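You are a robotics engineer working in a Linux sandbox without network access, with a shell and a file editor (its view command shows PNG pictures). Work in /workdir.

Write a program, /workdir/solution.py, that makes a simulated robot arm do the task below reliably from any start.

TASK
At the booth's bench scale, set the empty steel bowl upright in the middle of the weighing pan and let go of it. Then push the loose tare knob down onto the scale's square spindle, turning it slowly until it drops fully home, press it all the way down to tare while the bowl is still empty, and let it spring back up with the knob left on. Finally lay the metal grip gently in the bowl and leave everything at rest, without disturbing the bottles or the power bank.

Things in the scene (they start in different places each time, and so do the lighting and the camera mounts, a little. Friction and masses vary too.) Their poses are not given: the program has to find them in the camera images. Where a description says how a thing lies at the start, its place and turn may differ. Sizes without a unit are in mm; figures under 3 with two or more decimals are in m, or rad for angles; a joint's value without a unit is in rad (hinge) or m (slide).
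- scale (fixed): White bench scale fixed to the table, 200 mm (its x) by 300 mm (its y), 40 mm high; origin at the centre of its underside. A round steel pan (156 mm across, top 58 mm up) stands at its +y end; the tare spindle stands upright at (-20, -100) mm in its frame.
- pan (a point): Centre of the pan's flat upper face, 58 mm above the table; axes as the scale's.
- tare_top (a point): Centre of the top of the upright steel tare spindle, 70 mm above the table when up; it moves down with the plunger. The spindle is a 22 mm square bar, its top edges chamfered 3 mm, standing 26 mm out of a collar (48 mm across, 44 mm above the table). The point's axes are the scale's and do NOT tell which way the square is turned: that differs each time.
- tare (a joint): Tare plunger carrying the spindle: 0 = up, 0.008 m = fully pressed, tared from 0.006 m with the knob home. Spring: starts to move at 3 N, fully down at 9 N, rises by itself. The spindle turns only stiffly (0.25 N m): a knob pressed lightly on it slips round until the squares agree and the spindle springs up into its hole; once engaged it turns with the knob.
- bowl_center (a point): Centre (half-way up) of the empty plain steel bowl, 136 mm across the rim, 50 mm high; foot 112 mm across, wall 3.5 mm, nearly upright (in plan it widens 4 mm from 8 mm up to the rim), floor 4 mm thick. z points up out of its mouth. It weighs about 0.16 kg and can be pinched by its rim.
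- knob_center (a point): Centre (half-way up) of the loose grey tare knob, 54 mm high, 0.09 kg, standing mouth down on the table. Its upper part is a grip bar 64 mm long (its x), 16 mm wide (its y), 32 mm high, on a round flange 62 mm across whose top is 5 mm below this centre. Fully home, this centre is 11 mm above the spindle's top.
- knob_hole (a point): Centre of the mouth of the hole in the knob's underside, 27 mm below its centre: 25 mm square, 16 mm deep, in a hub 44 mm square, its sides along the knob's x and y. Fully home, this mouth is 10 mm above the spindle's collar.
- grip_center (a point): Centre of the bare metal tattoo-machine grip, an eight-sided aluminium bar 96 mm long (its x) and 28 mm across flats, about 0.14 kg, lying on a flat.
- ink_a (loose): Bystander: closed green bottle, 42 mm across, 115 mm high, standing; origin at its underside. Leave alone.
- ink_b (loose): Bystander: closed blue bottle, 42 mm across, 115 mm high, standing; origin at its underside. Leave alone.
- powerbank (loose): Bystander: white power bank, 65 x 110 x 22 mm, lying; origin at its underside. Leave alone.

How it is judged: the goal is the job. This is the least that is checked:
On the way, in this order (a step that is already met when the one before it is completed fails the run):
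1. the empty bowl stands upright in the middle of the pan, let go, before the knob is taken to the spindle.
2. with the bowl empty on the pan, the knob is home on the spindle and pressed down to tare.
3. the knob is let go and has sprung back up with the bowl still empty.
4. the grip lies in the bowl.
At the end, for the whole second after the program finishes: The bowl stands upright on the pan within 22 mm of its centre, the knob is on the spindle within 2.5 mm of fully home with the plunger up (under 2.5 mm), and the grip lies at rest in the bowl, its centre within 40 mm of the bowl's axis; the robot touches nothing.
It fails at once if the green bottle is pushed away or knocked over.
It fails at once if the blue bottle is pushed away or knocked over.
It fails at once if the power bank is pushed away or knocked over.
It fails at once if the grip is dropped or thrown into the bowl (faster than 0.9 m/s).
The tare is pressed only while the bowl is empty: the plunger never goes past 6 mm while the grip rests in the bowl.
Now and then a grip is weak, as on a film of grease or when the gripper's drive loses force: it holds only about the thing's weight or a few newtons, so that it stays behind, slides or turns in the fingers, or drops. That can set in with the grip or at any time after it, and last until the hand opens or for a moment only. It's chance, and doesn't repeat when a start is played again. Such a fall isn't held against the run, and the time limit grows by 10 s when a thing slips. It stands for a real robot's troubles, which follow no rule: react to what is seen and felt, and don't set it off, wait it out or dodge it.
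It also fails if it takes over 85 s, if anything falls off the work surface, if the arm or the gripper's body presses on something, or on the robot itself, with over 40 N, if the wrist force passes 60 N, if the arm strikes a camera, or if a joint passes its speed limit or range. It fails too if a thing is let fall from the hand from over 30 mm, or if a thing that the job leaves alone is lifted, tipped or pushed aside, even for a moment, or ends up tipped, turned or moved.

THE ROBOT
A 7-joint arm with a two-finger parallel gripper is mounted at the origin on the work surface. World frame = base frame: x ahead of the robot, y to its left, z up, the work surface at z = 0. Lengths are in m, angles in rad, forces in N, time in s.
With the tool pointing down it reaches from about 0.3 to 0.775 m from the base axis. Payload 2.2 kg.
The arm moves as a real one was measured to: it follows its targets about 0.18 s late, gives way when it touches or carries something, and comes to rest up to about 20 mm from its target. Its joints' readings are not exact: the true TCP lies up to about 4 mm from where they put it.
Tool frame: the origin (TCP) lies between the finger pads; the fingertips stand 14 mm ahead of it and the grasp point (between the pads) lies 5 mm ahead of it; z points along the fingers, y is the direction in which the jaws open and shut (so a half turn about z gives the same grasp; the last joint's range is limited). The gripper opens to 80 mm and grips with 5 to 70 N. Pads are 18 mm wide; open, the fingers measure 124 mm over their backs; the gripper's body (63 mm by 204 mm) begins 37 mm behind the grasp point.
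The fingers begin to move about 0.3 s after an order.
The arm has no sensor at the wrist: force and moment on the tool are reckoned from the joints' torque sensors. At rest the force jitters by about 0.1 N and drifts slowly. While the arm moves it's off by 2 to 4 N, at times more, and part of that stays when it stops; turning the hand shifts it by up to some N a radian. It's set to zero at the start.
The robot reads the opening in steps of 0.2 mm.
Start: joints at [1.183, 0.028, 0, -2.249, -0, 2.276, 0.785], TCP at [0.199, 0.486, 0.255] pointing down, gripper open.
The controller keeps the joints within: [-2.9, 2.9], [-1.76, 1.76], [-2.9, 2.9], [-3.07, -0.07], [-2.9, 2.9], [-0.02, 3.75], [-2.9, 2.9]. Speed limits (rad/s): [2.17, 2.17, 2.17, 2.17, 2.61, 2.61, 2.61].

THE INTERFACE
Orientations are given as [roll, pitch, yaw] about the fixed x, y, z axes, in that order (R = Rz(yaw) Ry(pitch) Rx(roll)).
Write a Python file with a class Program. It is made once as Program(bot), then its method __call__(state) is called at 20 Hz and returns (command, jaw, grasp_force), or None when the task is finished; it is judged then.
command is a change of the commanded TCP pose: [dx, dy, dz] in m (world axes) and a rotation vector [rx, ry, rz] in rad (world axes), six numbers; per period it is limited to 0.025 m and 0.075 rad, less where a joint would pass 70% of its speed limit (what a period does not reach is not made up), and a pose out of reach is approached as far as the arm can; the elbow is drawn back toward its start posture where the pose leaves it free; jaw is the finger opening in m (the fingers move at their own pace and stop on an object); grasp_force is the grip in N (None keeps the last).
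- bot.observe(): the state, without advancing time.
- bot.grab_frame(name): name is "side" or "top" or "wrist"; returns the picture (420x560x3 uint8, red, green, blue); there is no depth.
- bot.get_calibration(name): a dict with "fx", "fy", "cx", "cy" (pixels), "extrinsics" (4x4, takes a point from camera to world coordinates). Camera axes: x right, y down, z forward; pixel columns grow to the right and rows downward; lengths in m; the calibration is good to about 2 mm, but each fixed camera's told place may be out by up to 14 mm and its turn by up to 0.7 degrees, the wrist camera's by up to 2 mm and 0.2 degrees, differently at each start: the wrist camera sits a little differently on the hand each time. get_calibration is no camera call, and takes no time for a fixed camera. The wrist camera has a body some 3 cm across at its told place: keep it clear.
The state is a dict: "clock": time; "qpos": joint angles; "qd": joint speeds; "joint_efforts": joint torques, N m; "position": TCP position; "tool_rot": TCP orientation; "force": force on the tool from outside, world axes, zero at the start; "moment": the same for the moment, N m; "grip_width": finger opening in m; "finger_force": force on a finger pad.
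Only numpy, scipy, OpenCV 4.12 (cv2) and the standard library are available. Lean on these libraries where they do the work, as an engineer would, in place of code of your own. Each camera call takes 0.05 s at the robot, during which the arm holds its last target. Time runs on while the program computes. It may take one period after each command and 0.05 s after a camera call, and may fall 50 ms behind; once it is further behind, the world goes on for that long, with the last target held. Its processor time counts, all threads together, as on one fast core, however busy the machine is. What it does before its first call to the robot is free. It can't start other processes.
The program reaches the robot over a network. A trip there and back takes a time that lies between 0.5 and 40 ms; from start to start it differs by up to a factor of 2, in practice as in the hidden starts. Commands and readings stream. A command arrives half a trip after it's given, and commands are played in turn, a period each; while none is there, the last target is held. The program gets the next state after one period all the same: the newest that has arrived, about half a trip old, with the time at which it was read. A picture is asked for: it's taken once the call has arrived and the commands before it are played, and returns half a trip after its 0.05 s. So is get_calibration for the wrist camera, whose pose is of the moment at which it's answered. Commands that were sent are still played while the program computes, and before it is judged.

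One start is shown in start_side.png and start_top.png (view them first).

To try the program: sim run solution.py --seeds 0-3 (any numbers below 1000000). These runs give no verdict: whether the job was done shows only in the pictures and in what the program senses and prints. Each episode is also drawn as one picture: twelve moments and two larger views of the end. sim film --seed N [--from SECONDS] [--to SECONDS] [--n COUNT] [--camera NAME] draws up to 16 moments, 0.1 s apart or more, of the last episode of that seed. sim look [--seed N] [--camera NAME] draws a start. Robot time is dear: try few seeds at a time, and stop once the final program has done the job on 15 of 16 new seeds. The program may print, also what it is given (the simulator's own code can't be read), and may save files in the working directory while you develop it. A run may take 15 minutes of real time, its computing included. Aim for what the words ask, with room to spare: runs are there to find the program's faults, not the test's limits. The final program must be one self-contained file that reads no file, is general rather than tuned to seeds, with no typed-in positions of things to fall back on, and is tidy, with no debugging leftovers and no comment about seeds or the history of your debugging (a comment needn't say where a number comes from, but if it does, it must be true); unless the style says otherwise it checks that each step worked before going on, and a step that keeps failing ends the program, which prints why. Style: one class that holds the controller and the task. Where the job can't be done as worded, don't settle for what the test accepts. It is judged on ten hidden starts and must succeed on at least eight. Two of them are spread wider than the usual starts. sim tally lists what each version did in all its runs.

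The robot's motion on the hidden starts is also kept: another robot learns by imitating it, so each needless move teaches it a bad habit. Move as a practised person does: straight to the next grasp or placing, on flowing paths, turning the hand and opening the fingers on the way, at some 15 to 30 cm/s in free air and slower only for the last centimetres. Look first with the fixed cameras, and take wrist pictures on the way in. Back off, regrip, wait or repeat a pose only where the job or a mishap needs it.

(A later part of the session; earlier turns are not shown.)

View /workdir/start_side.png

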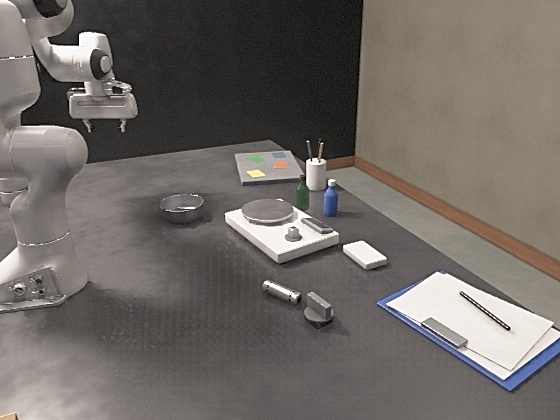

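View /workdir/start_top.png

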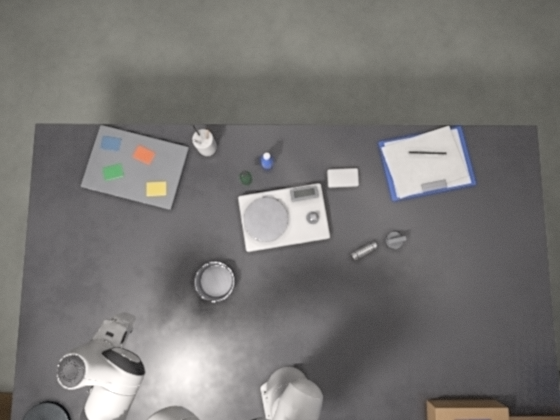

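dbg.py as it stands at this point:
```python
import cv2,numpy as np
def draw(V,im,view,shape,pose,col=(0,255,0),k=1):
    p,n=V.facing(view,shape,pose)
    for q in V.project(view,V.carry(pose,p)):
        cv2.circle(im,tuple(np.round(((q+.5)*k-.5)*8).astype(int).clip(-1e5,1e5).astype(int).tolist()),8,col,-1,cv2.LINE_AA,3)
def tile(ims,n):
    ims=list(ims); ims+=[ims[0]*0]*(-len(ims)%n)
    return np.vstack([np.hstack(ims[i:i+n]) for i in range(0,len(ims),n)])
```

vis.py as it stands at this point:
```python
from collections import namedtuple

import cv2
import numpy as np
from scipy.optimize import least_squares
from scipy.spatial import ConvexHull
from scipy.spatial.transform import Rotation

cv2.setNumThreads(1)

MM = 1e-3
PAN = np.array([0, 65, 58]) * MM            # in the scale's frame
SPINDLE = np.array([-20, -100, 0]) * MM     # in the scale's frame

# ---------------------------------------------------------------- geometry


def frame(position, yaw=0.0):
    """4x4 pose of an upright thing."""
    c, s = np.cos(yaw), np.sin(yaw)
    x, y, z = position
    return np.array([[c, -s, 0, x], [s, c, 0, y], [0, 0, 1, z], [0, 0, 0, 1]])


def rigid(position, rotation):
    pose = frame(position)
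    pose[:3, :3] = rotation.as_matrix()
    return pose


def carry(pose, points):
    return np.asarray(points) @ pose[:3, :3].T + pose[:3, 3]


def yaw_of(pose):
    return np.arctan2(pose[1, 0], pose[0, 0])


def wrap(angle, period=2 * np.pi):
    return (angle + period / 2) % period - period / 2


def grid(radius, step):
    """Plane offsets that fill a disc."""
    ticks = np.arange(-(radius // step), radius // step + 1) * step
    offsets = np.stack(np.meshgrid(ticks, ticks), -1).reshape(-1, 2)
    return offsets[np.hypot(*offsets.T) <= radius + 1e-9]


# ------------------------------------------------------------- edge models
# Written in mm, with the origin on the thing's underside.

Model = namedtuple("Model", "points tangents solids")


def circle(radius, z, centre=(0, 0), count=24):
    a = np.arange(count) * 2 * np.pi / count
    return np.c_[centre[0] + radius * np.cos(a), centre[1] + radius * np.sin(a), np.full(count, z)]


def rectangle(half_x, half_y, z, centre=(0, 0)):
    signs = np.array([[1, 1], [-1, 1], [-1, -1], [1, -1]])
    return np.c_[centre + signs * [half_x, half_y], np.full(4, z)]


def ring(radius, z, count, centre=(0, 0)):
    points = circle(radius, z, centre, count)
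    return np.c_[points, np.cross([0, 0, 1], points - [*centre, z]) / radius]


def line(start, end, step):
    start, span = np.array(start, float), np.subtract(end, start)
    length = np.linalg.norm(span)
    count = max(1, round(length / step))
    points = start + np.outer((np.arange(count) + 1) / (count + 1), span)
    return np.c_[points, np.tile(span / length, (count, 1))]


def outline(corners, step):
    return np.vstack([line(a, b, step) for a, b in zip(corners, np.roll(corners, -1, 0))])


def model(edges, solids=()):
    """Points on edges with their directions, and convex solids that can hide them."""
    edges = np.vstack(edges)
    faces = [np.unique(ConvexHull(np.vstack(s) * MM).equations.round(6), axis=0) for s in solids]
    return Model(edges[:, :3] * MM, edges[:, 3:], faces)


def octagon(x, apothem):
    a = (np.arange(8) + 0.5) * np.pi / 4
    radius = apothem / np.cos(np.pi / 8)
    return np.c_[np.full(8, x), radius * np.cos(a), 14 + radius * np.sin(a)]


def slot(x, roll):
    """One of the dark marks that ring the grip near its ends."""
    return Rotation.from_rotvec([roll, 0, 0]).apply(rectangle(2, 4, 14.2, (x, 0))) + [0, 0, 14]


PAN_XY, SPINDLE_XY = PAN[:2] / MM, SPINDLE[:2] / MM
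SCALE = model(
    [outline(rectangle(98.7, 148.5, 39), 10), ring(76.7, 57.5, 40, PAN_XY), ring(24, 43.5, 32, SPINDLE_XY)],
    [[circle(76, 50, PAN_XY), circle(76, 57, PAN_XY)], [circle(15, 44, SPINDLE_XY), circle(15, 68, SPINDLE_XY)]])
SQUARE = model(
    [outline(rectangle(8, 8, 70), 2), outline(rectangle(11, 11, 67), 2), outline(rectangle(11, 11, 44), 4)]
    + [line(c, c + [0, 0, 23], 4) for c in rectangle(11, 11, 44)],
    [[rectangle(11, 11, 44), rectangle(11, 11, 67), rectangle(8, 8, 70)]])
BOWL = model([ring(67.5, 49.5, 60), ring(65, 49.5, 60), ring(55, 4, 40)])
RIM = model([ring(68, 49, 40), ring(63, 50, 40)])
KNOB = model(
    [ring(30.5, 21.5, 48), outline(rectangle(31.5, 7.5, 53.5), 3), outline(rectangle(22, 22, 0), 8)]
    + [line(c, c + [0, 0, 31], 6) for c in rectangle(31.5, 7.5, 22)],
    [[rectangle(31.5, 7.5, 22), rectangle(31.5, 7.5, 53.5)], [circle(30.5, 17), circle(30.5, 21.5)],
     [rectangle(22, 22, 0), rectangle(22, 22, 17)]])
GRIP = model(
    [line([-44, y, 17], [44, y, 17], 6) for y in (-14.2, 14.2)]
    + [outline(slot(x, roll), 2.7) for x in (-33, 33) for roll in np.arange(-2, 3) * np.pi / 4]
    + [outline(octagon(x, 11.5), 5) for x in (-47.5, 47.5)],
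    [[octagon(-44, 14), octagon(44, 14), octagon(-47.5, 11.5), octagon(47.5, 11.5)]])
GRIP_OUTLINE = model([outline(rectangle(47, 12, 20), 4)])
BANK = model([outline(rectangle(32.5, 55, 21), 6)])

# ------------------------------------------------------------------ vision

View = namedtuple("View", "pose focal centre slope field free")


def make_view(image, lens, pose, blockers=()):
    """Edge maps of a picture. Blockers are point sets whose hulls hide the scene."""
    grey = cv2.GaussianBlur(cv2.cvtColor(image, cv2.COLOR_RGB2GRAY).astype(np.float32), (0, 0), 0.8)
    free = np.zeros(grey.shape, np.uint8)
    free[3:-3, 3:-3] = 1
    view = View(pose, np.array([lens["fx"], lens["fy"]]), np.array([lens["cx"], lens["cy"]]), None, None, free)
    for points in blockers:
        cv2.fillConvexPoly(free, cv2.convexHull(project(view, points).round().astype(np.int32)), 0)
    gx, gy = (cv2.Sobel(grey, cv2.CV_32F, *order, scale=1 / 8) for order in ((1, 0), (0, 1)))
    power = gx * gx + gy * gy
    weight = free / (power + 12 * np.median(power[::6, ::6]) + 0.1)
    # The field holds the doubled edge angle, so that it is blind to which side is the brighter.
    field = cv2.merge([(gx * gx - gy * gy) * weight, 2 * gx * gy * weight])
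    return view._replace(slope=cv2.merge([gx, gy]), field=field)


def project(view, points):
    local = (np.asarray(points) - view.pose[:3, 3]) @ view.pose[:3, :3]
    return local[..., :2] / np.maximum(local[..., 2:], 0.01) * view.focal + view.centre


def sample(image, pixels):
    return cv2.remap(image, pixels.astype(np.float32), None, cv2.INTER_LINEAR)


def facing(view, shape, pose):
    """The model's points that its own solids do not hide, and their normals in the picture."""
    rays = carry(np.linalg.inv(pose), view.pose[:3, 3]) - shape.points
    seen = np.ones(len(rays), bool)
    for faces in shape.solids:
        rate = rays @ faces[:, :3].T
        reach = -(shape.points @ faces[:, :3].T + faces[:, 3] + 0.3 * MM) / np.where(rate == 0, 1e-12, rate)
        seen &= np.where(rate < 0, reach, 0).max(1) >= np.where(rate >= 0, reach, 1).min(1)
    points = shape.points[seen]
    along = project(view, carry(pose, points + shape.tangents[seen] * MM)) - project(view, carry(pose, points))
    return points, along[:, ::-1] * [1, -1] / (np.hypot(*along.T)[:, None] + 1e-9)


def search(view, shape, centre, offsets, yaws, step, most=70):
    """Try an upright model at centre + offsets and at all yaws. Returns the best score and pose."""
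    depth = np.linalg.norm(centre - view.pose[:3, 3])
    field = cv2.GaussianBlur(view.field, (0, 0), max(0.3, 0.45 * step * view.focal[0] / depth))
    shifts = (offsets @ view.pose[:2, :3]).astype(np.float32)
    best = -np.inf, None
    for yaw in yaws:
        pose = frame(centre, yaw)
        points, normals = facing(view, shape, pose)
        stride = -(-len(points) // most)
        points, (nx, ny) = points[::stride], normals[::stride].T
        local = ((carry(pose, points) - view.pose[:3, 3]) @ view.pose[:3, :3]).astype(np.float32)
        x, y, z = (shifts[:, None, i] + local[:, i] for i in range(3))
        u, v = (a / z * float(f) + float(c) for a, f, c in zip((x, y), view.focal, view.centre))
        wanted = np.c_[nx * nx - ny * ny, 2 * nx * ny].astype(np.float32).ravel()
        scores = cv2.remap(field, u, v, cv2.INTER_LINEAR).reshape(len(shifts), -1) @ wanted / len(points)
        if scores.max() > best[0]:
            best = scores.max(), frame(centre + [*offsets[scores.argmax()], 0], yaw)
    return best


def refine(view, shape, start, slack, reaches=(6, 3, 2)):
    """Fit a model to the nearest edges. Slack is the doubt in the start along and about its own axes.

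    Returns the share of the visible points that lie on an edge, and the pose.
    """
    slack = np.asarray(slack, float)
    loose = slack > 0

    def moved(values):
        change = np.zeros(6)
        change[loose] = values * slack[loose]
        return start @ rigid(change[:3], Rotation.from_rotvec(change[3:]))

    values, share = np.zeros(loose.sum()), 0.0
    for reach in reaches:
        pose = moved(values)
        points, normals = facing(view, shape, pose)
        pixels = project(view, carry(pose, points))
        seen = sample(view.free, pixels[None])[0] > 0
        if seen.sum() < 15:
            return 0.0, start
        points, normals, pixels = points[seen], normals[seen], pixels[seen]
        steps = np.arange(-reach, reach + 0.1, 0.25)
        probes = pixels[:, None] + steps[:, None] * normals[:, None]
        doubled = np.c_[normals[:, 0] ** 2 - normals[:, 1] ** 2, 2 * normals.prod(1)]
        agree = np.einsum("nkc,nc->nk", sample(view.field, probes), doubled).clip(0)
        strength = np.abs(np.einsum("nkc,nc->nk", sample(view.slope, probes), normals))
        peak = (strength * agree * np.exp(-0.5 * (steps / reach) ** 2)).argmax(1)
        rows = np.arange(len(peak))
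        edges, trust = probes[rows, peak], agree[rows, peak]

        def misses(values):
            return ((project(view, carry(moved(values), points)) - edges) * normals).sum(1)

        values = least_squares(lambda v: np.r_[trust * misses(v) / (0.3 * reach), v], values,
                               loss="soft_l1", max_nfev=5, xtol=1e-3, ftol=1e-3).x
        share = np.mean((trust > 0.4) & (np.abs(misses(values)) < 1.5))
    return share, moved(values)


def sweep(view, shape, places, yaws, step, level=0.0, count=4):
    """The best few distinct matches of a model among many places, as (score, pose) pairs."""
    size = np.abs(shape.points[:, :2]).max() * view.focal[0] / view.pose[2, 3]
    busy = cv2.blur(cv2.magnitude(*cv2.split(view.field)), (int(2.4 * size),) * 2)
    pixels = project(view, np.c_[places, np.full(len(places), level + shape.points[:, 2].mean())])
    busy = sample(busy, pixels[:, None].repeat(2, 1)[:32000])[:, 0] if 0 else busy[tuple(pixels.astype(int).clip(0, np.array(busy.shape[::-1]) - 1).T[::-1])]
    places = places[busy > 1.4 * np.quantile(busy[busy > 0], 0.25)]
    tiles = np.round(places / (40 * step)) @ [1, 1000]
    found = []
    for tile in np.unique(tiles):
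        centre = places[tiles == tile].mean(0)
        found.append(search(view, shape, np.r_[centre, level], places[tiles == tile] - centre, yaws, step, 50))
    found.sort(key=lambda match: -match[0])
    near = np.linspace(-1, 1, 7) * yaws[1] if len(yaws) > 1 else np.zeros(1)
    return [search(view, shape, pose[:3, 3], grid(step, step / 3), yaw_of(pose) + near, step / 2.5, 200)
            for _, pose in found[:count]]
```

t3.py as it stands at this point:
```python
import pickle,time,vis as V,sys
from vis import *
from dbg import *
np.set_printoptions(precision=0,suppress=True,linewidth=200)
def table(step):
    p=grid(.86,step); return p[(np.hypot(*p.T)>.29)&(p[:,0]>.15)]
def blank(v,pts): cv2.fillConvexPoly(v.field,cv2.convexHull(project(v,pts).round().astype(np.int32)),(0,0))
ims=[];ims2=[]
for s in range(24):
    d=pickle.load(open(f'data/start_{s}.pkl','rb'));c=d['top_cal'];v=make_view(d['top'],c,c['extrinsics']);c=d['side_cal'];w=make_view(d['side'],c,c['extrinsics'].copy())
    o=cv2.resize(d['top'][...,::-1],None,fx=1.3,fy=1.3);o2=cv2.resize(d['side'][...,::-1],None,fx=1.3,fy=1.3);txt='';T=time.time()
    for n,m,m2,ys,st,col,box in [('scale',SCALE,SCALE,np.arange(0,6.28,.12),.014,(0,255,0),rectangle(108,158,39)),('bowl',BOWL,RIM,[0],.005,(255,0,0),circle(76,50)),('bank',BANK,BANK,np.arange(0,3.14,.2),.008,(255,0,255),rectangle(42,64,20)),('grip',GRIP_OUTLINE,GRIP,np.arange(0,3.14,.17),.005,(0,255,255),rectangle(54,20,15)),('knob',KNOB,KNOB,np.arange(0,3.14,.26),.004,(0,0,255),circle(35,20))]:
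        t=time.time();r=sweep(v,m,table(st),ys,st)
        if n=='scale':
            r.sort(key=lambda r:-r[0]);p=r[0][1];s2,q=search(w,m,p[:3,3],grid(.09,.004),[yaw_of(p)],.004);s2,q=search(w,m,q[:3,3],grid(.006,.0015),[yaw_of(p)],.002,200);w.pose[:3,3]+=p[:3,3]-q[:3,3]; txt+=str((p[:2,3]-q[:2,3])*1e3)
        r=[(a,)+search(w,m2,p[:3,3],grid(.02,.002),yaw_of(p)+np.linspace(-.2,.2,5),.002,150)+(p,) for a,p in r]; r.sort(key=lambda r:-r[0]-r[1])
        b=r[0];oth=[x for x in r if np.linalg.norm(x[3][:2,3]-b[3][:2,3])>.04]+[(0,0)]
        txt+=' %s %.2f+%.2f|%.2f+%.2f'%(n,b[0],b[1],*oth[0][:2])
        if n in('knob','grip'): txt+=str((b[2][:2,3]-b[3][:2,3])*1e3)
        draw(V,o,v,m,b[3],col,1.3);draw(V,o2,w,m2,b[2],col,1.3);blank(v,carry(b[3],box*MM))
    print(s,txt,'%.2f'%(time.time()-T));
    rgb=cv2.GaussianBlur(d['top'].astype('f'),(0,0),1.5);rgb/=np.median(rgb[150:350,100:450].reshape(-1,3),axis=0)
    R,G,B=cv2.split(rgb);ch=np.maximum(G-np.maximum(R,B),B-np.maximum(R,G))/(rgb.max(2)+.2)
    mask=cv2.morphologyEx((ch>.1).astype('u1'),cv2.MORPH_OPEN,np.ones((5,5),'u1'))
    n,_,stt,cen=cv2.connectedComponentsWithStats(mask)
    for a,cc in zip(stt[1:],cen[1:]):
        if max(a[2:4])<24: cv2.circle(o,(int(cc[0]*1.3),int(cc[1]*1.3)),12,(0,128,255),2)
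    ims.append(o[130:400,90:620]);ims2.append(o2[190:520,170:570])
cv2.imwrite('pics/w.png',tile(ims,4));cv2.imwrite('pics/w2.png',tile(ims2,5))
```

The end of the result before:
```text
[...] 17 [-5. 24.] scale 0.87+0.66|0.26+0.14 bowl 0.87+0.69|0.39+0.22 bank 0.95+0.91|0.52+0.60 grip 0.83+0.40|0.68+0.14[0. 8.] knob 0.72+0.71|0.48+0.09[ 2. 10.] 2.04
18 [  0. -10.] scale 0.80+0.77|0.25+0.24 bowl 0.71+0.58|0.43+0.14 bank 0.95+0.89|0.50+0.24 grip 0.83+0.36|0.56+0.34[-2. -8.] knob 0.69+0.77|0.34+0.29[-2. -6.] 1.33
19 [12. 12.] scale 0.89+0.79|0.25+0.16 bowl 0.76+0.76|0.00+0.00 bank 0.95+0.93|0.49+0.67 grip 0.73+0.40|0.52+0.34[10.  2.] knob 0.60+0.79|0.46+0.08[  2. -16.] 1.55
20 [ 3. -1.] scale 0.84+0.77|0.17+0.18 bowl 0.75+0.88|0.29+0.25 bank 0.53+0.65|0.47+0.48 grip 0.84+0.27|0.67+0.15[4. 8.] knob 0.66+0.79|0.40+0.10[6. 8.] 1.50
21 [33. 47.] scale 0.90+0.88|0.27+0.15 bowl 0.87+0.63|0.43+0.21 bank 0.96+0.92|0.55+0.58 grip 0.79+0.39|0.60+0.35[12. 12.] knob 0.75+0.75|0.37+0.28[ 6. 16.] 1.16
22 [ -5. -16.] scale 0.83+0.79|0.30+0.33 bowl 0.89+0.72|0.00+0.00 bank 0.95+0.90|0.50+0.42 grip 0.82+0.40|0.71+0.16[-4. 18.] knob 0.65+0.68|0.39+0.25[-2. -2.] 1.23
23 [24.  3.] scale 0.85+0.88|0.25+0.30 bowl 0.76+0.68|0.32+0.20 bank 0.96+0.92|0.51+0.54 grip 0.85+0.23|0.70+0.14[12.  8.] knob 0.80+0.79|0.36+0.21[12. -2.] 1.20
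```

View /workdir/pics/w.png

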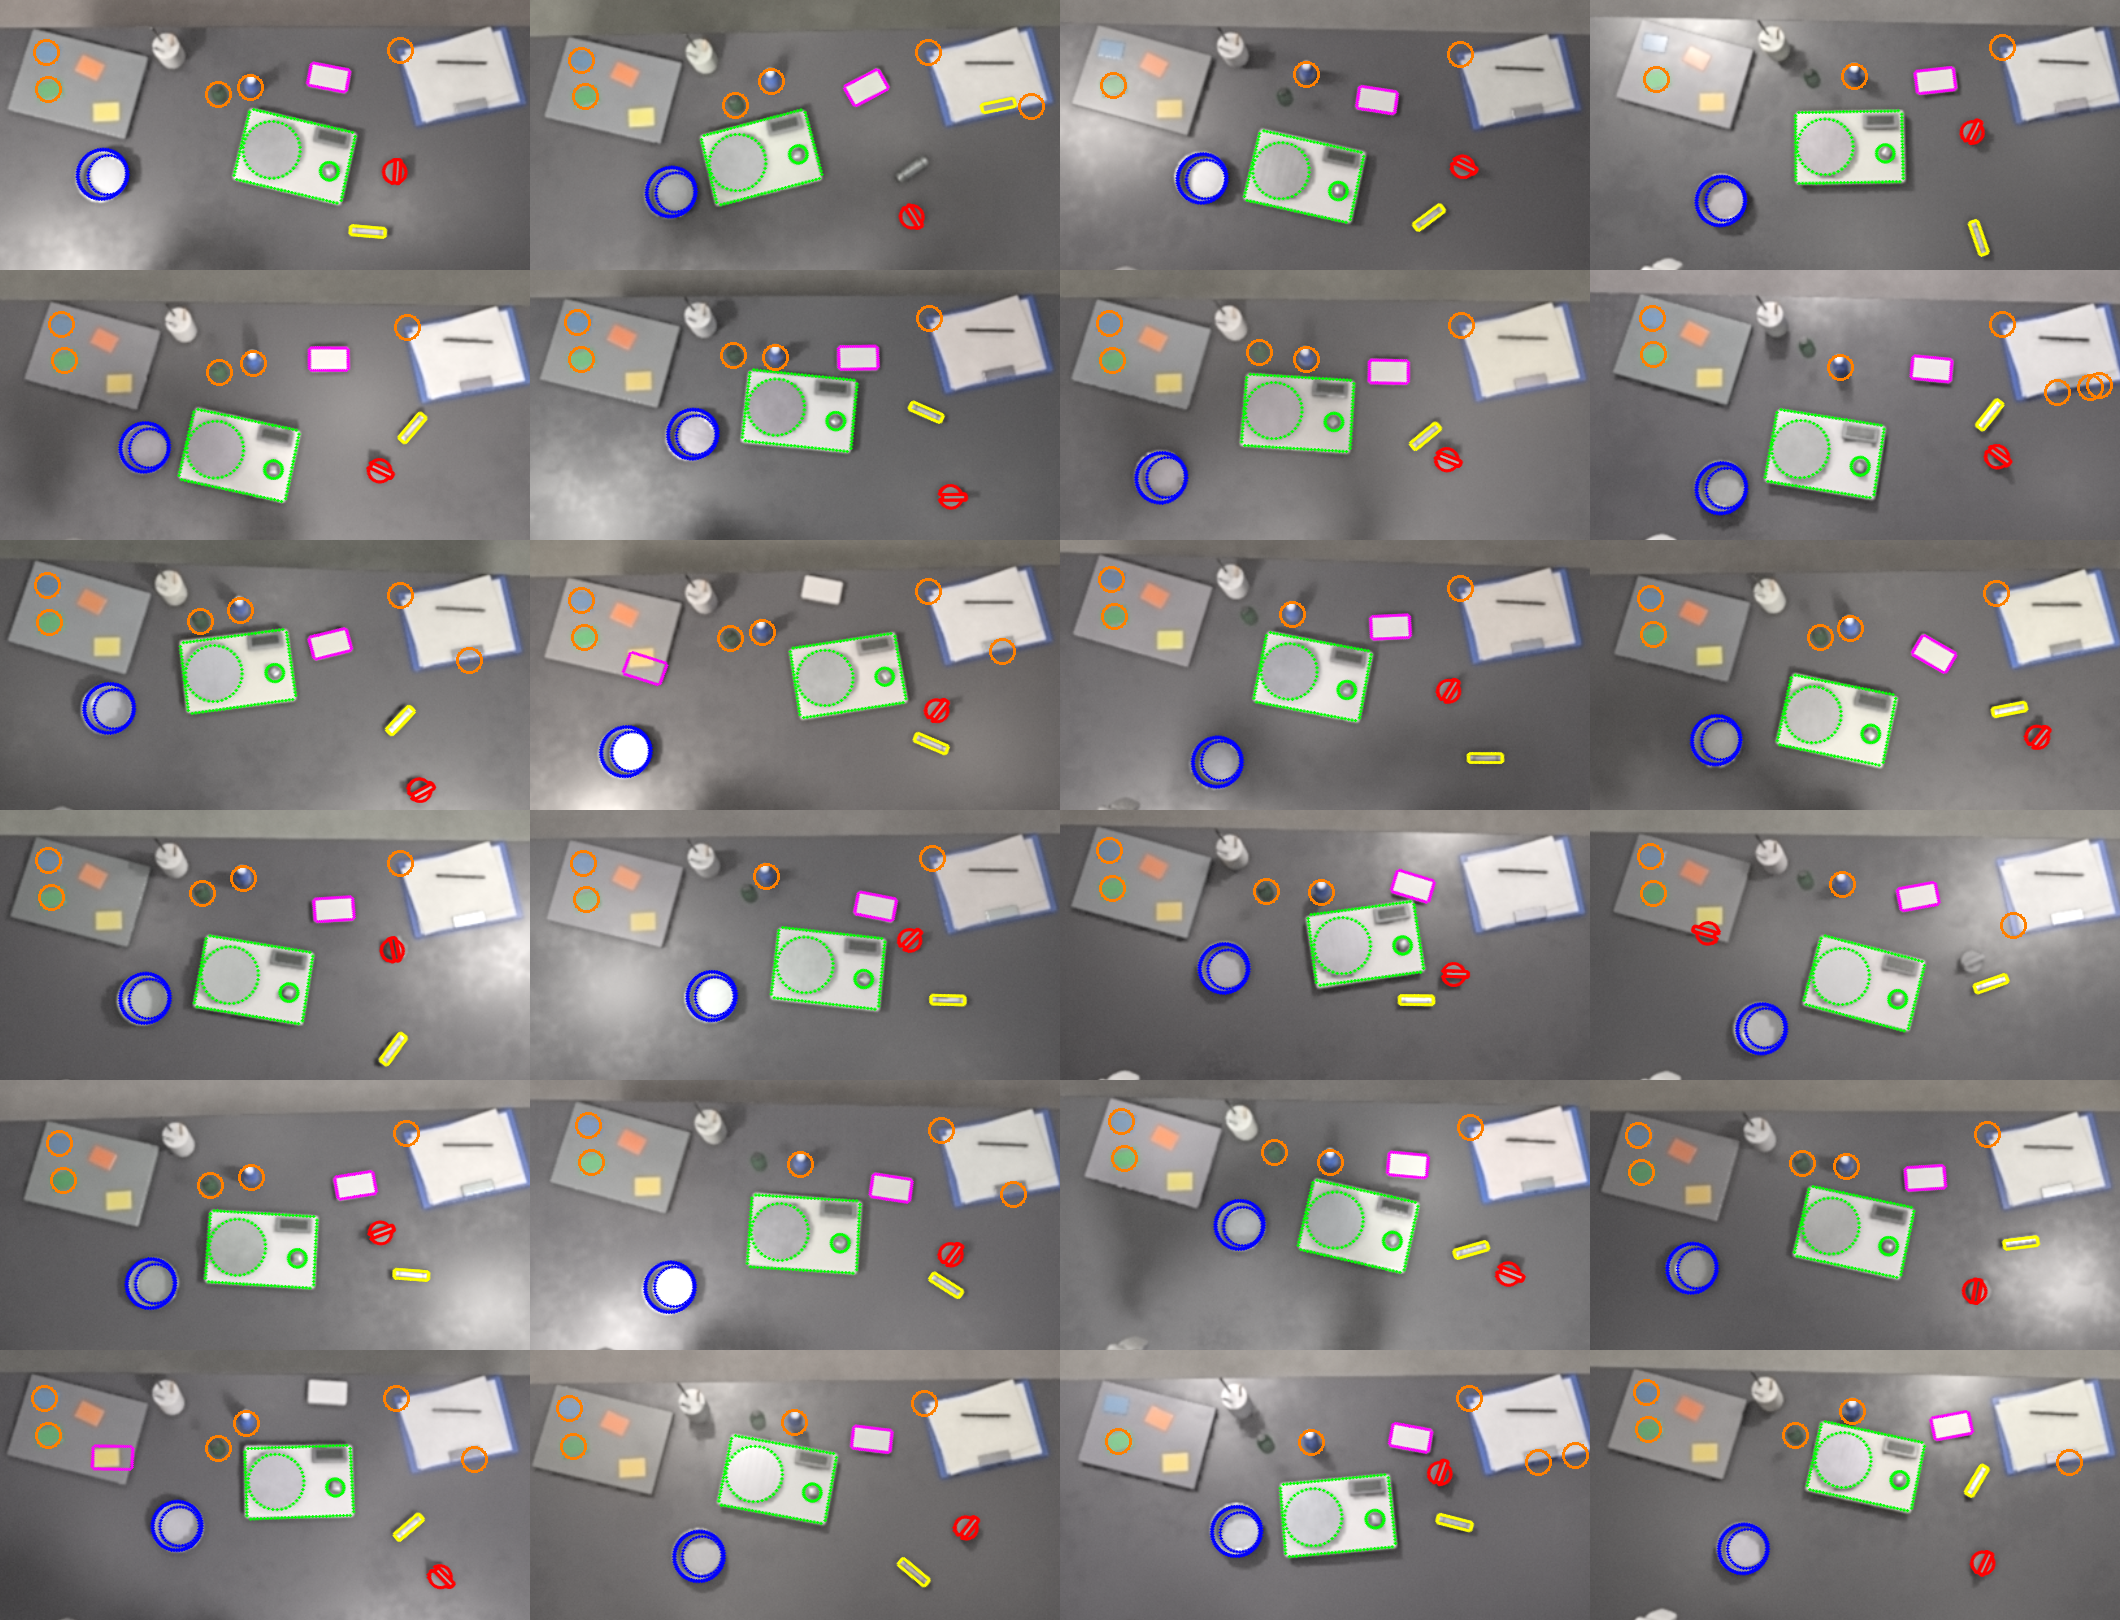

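```bash
cd /workdir; python3 - <<'E'
s=open('vis.py').read()
s=s.replace('''GRIP_OUTLINE = model([outline(rectangle(47, 12, 20), 4)])
''','''# From afar the grip is a bundle of streaks. The cross-lines past its ends count against longer streaks.
GRIP_AFAR = model(
    [line(a, b, 9) for a, b in zip(octagon(-46, 12.5), octagon(46, 12.5))]
    + [outline(octagon(x, 13), 5) for x in (-47, 47)] + [line([x, -16, 14], [x, 16, 14], 6) for x in (-62, 62)],
    [[octagon(-46, 12.5), octagon(46, 12.5)]])
''')
s=s[:s.index('def sweep')]+'''def sweep(view, shape, places, yaws, step, level=0.0, count=3):
    """The poses at which a model matches best among many places."""
    pixels = project(view, np.c_[places, np.full(len(places), level + shape.points[:, 2].mean())])
    size = np.abs(shape.points[:, :2]).max() * view.focal[0] / np.linalg.norm(view.pose[:3, 3] - [*places.mean(0), 0])
    busy = cv2.blur(cv2.magnitude(*cv2.split(view.field)), (int(2.4 * size),) * 2)
    busy = ndimage.map_coordinates(busy, pixels.T[::-1], order=0)
    places = places[busy > np.median(busy)]
    tiles = np.round(places / (50 * step)) @ [1, 1000]
    found = []
    for tile in np.unique(tiles):
        centre = places[tiles == tile].mean(0)
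        found.append(search(view, shape, np.r_[centre, level], places[tiles == tile] - centre, yaws, step, 45))
    return [pose for _, pose in sorted(found, key=lambda match: -match[0])[:count]]


def polish(view, shape, pose, radius, swing, step=2 * MM):
    """Search finely about a pose."""
    turns = np.linspace(-swing, swing, 7 if swing else 1)
    return search(view, shape, pose[:3, 3], grid(radius, step), yaw_of(pose) + turns, step, 150)


def find_bottles(image, view):
    """Places of the green and the blue bottle: the strongest lone spot of each colour."""
    colour = cv2.GaussianBlur(image.astype(np.float32), (0, 0), 2)
    colour /= np.median(colour[::4, ::4], axis=(0, 1))
    colour /= colour.sum(2, keepdims=True) + 0.3
    around = cv2.circle(np.zeros((25, 25), np.uint8), (12, 12), 12, 1)
    places = table_places(4 * MM, 0.95)
    pixels = project(view, np.c_[places, np.full(len(places), 0.055)])
    red, green, blue = cv2.split(colour)
    return [places[ndimage.map_coordinates(tint - cv2.dilate(tint, around), pixels.T[::-1], order=1).argmax()]
            for tint in (2 * green - red - blue, 2 * blue - red - green)]


def table_places(step, farthest=0.79):
    places = grid(farthest, step)
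    return places[(np.hypot(*places.T) > 0.28) & (places[:, 0] > 0.15)]
'''
s=s.replace('from scipy.optimize','from scipy import ndimage\nfrom scipy.optimize')
open('vis.py','w').write(s)
E
cat > t3.py <<'E'
import pickle,time,vis as V,sys
from vis import *
from dbg import *
np.set_printoptions(precision=0,suppress=True,linewidth=200)
def blank(v,pts): cv2.fillConvexPoly(v.field,cv2.convexHull(project(v,pts).round().astype(np.int32)),(0,0))
ims=[];ims2=[]
for s in range(24):
    d=pickle.load(open(f'data/start_{s}.pkl','rb'));c=d['top_cal'];v=make_view(d['top'],c,c['extrinsics']);c=d['side_cal'];w=make_view(d['side'],c,c['extrinsics'].copy())
    o=cv2.resize(d['top'][...,::-1],None,fx=1.3,fy=1.3);txt='';T=time.time()
    for n,m,ny,per,st,col,box in [('scale',SCALE,40,6.283,.018,(0,255,0),rectangle(108,158,39)),('bowl',BOWL,1,0,.006,(255,0,0),circle(76,50)),('bank',BANK,10,3.14,.012,(255,0,255),rectangle(42,64,20)),('knob',KNOB,8,3.14,.006,(0,0,255),circle(35,20)),('grip',GRIP_AFAR,12,3.14,.007,(0,255,255),rectangle(54,20,15))]:
        ys=np.arange(ny)*per/ny;pl=table_places(st,.92 if n=='bank' else .79)
        r=sweep(v,m,pl,ys,st)
        if n=='knob': r+=sweep(w,m,pl,ys,st,count=2)
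        if n=='scale':
            p=max([polish(v,m,p,st,per/ny*.7) for p in r],key=lambda a:a[0])[1];r=[p];q=polish(w,m,polish(w,m,p,.09,0,.004)[1],.006,0)[1];w.pose[:3,3]+=p[:3,3]-q[:3,3]
        r=[polish(v,m,p,.02,per/ny*.7,.0025) for p in r]
        r=[(a,)+polish(w,m,p,.024,per/ny*.4,.003)+(p,) for a,p in r]; r.sort(key=lambda r:-r[0]-r[1])
        b=r[0];oth=[x for x in r if np.linalg.norm(x[3][:2,3]-b[3][:2,3])>.04]+[(0,0)]
        txt+=' %s %.2f+%.2f|%.2f+%.2f'%(n,b[0],b[1],*oth[0][:2])
        draw(V,o,v,m,b[3],col,1.3);blank(v,carry(b[3],box*MM))
    for q in find_bottles(d['top'],v): cv2.circle(o,tuple((project(v,[*q,.055])*1.3).astype(int).tolist()),12,(0,128,255),2)
    print(s,txt,'%.2f'%(time.time()-T));
    ims.append(o[130:400,90:620])
cv2.imwrite('pics/w.png',tile(ims,4))
E
OMP_NUM_THREADS=1 python3 t3.py
```

View /workdir/pics/w.png

```text
0  scale 0.92+0.83|0.00+0.00 bowl 0.88+0.56|0.30+0.09 bank 0.95+0.85|0.46+0.46 knob 0.73+0.68|0.52+0.31 grip 0.69+0.57|0.42+0.44 0.70
1  scale 0.88+0.78|0.00+0.00 bowl 0.76+0.46|0.37+0.23 bank 0.95+0.90|0.45+0.46 knob 0.67+0.65|0.50+0.31 grip 0.68+0.58|0.43+0.42 0.64
2  scale 0.89+0.70|0.00+0.00 bowl 0.91+0.72|0.40+0.21 bank 0.96+0.92|0.45+0.46 knob 0.76+0.68|0.20+0.50 grip 0.70+0.59|0.50+0.52 0.74
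3  scale 0.89+0.78|0.00+0.00 bowl 0.85+0.55|0.40+0.22 bank 0.96+0.89|0.50+0.44 knob 0.71+0.74|0.49+0.28 grip 0.64+0.53|0.42+0.49 0.64
4  scale 0.89+0.85|0.00+0.00 bowl 0.72+0.59|0.39+0.18 bank 0.95+0.86|0.67+0.10 knob 0.71+0.69|0.12+0.47 grip 0.73+0.56|0.37+0.36 0.68
5  scale 0.91+0.69|0.00+0.00 bowl 0.88+0.67|0.36+0.21 bank 0.95+0.91|0.46+0.46 knob 0.59+0.75|0.09+0.51 grip 0.60+0.58|0.42+0.42 0.68
6  scale 0.85+0.68|0.00+0.00 bowl 0.69+0.54|0.00+0.00 bank 0.96+0.87|0.45+0.47 knob 0.68+0.58|0.35+0.21 grip 0.72+0.50|0.41+0.31 0.68
7  scale 0.91+0.84|0.00+0.00 bowl 0.81+0.55|0.40+0.17 bank 0.96+0.93|0.52+0.43 knob 0.65+0.73|0.37+0.29 grip 0.75+0.52|0.49+0.57 0.65
8  scale 0.89+0.80|0.00+0.00 bowl 0.74+0.76|0.36+0.16 bank 0.95+0.88|0.51+0.41 knob 0.61+0.74|0.14+0.57 grip 0.74+0.60|0.45+0.03 0.70
9  scale 0.90+0.77|0.00+0.00 bowl 0.91+0.64|0.26+0.20 bank 0.95+0.88|0.66+0.13 knob 0.68+0.71|0.51+0.33 grip 0.70+0.57|0.39+0.43 0.67
10  scale 0.91+0.68|0.00+0.00 bowl 0.70+0.54|0.40+0.18 bank 0.96+0.89|0.63+0.15 knob 0.70+0.75|0.51+0.30 grip 0.69+0.56|0.35+0.44 0.64
11  scale 0.92+0.80|0.00+0.00 bowl 0.78+0.68|0.00+0.00 bank 0.96+0.94|0.47+0.47 knob 0.60+0.71|0.48+0.16 grip 0.78+0.58|0.42+0.37 0.68
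12  scale 0.91+0.86|0.00+0.00 bowl 0.74+0.75|0.36+0.20 bank 0.96+0.90|0.54+0.69 knob 0.62+0.71|0.20+0.54 grip 0.66+0.52|0.43+0.09 0.82
13  scale 0.87+0.84|0.00+0.00 bowl 0.90+0.67|0.38+0.17 bank 0.96+0.92|0.50+0.44 knob 0.67+0.65|0.20+0.52 grip 0.71+0.60|0.52+0.02 0.74
14  scale 0.86+0.77|0.00+0.00 bowl 0.80+0.59|0.26+0.22 bank 0.87+0.87|0.46+0.46 knob 0.58+0.57|0.50+0.27 grip 0.77+0.54|0.47+0.39 0.79
15  scale 0.90+0.89|0.00+0.00 bowl 0.77+0.74|0.38+0.14 bank 0.95+0.89|0.55+0.64 knob 0.42+0.74|0.52+0.42 grip 0.70+0.59|0.45+0.04 0.94
16  scale 0.93+0.82|0.00+0.00 bowl 0.70+0.68|0.36+0.15 bank 0.96+0.90|0.51+0.38 knob 0.63+0.70|0.51+0.35 grip 0.69+0.49|0.43+0.50 0.76
17  scale 0.91+0.66|0.00+0.00 bowl 0.87+0.58|0.39+0.19 bank 0.95+0.89|0.45+0.46 knob 0.72+0.63|0.46+0.23 grip 0.69+0.48|0.46+0.33 0.73
18  scale 0.83+0.73|0.00+0.00 bowl 0.69+0.56|0.44+0.09 bank 0.95+0.86|0.47+0.46 knob 0.68+0.74|0.09+0.48 grip 0.71+0.60|0.43+0.25 0.78
19  scale 0.93+0.78|0.00+0.00 bowl 0.76+0.70|0.42+0.20 bank 0.96+0.91|0.46+0.47 knob 0.61+0.74|0.09+0.49 grip 0.63+0.56|0.49+0.03 0.71
20  scale 0.90+0.75|0.00+0.00 bowl 0.76+0.76|0.23+0.14 bank 0.95+0.88|0.63+0.08 knob 0.67+0.74|0.45+0.26 grip 0.71+0.61|0.42+0.40 0.81
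21  scale 0.95+0.85|0.00+0.00 bowl 0.87+0.56|0.42+0.18 bank 0.96+0.89|0.50+0.43 knob 0.75+0.71|0.47+0.19 grip 0.68+0.63|0.37+0.36 0.80
22  scale 0.87+0.79|0.00+0.00 bowl 0.88+0.60|0.44+0.15 bank 0.96+0.89|0.50+0.41 knob 0.65+0.65|0.38+0.38 grip 0.67+0.62|0.52+0.45 0.78
23  scale 0.89+0.87|0.00+0.00 bowl 0.78+0.60|0.26+0.06 bank 0.94+0.91|0.52+0.49 knob 0.80+0.76|0.49+0.28 grip 0.71+0.58|0.45+0.55 0.79
```

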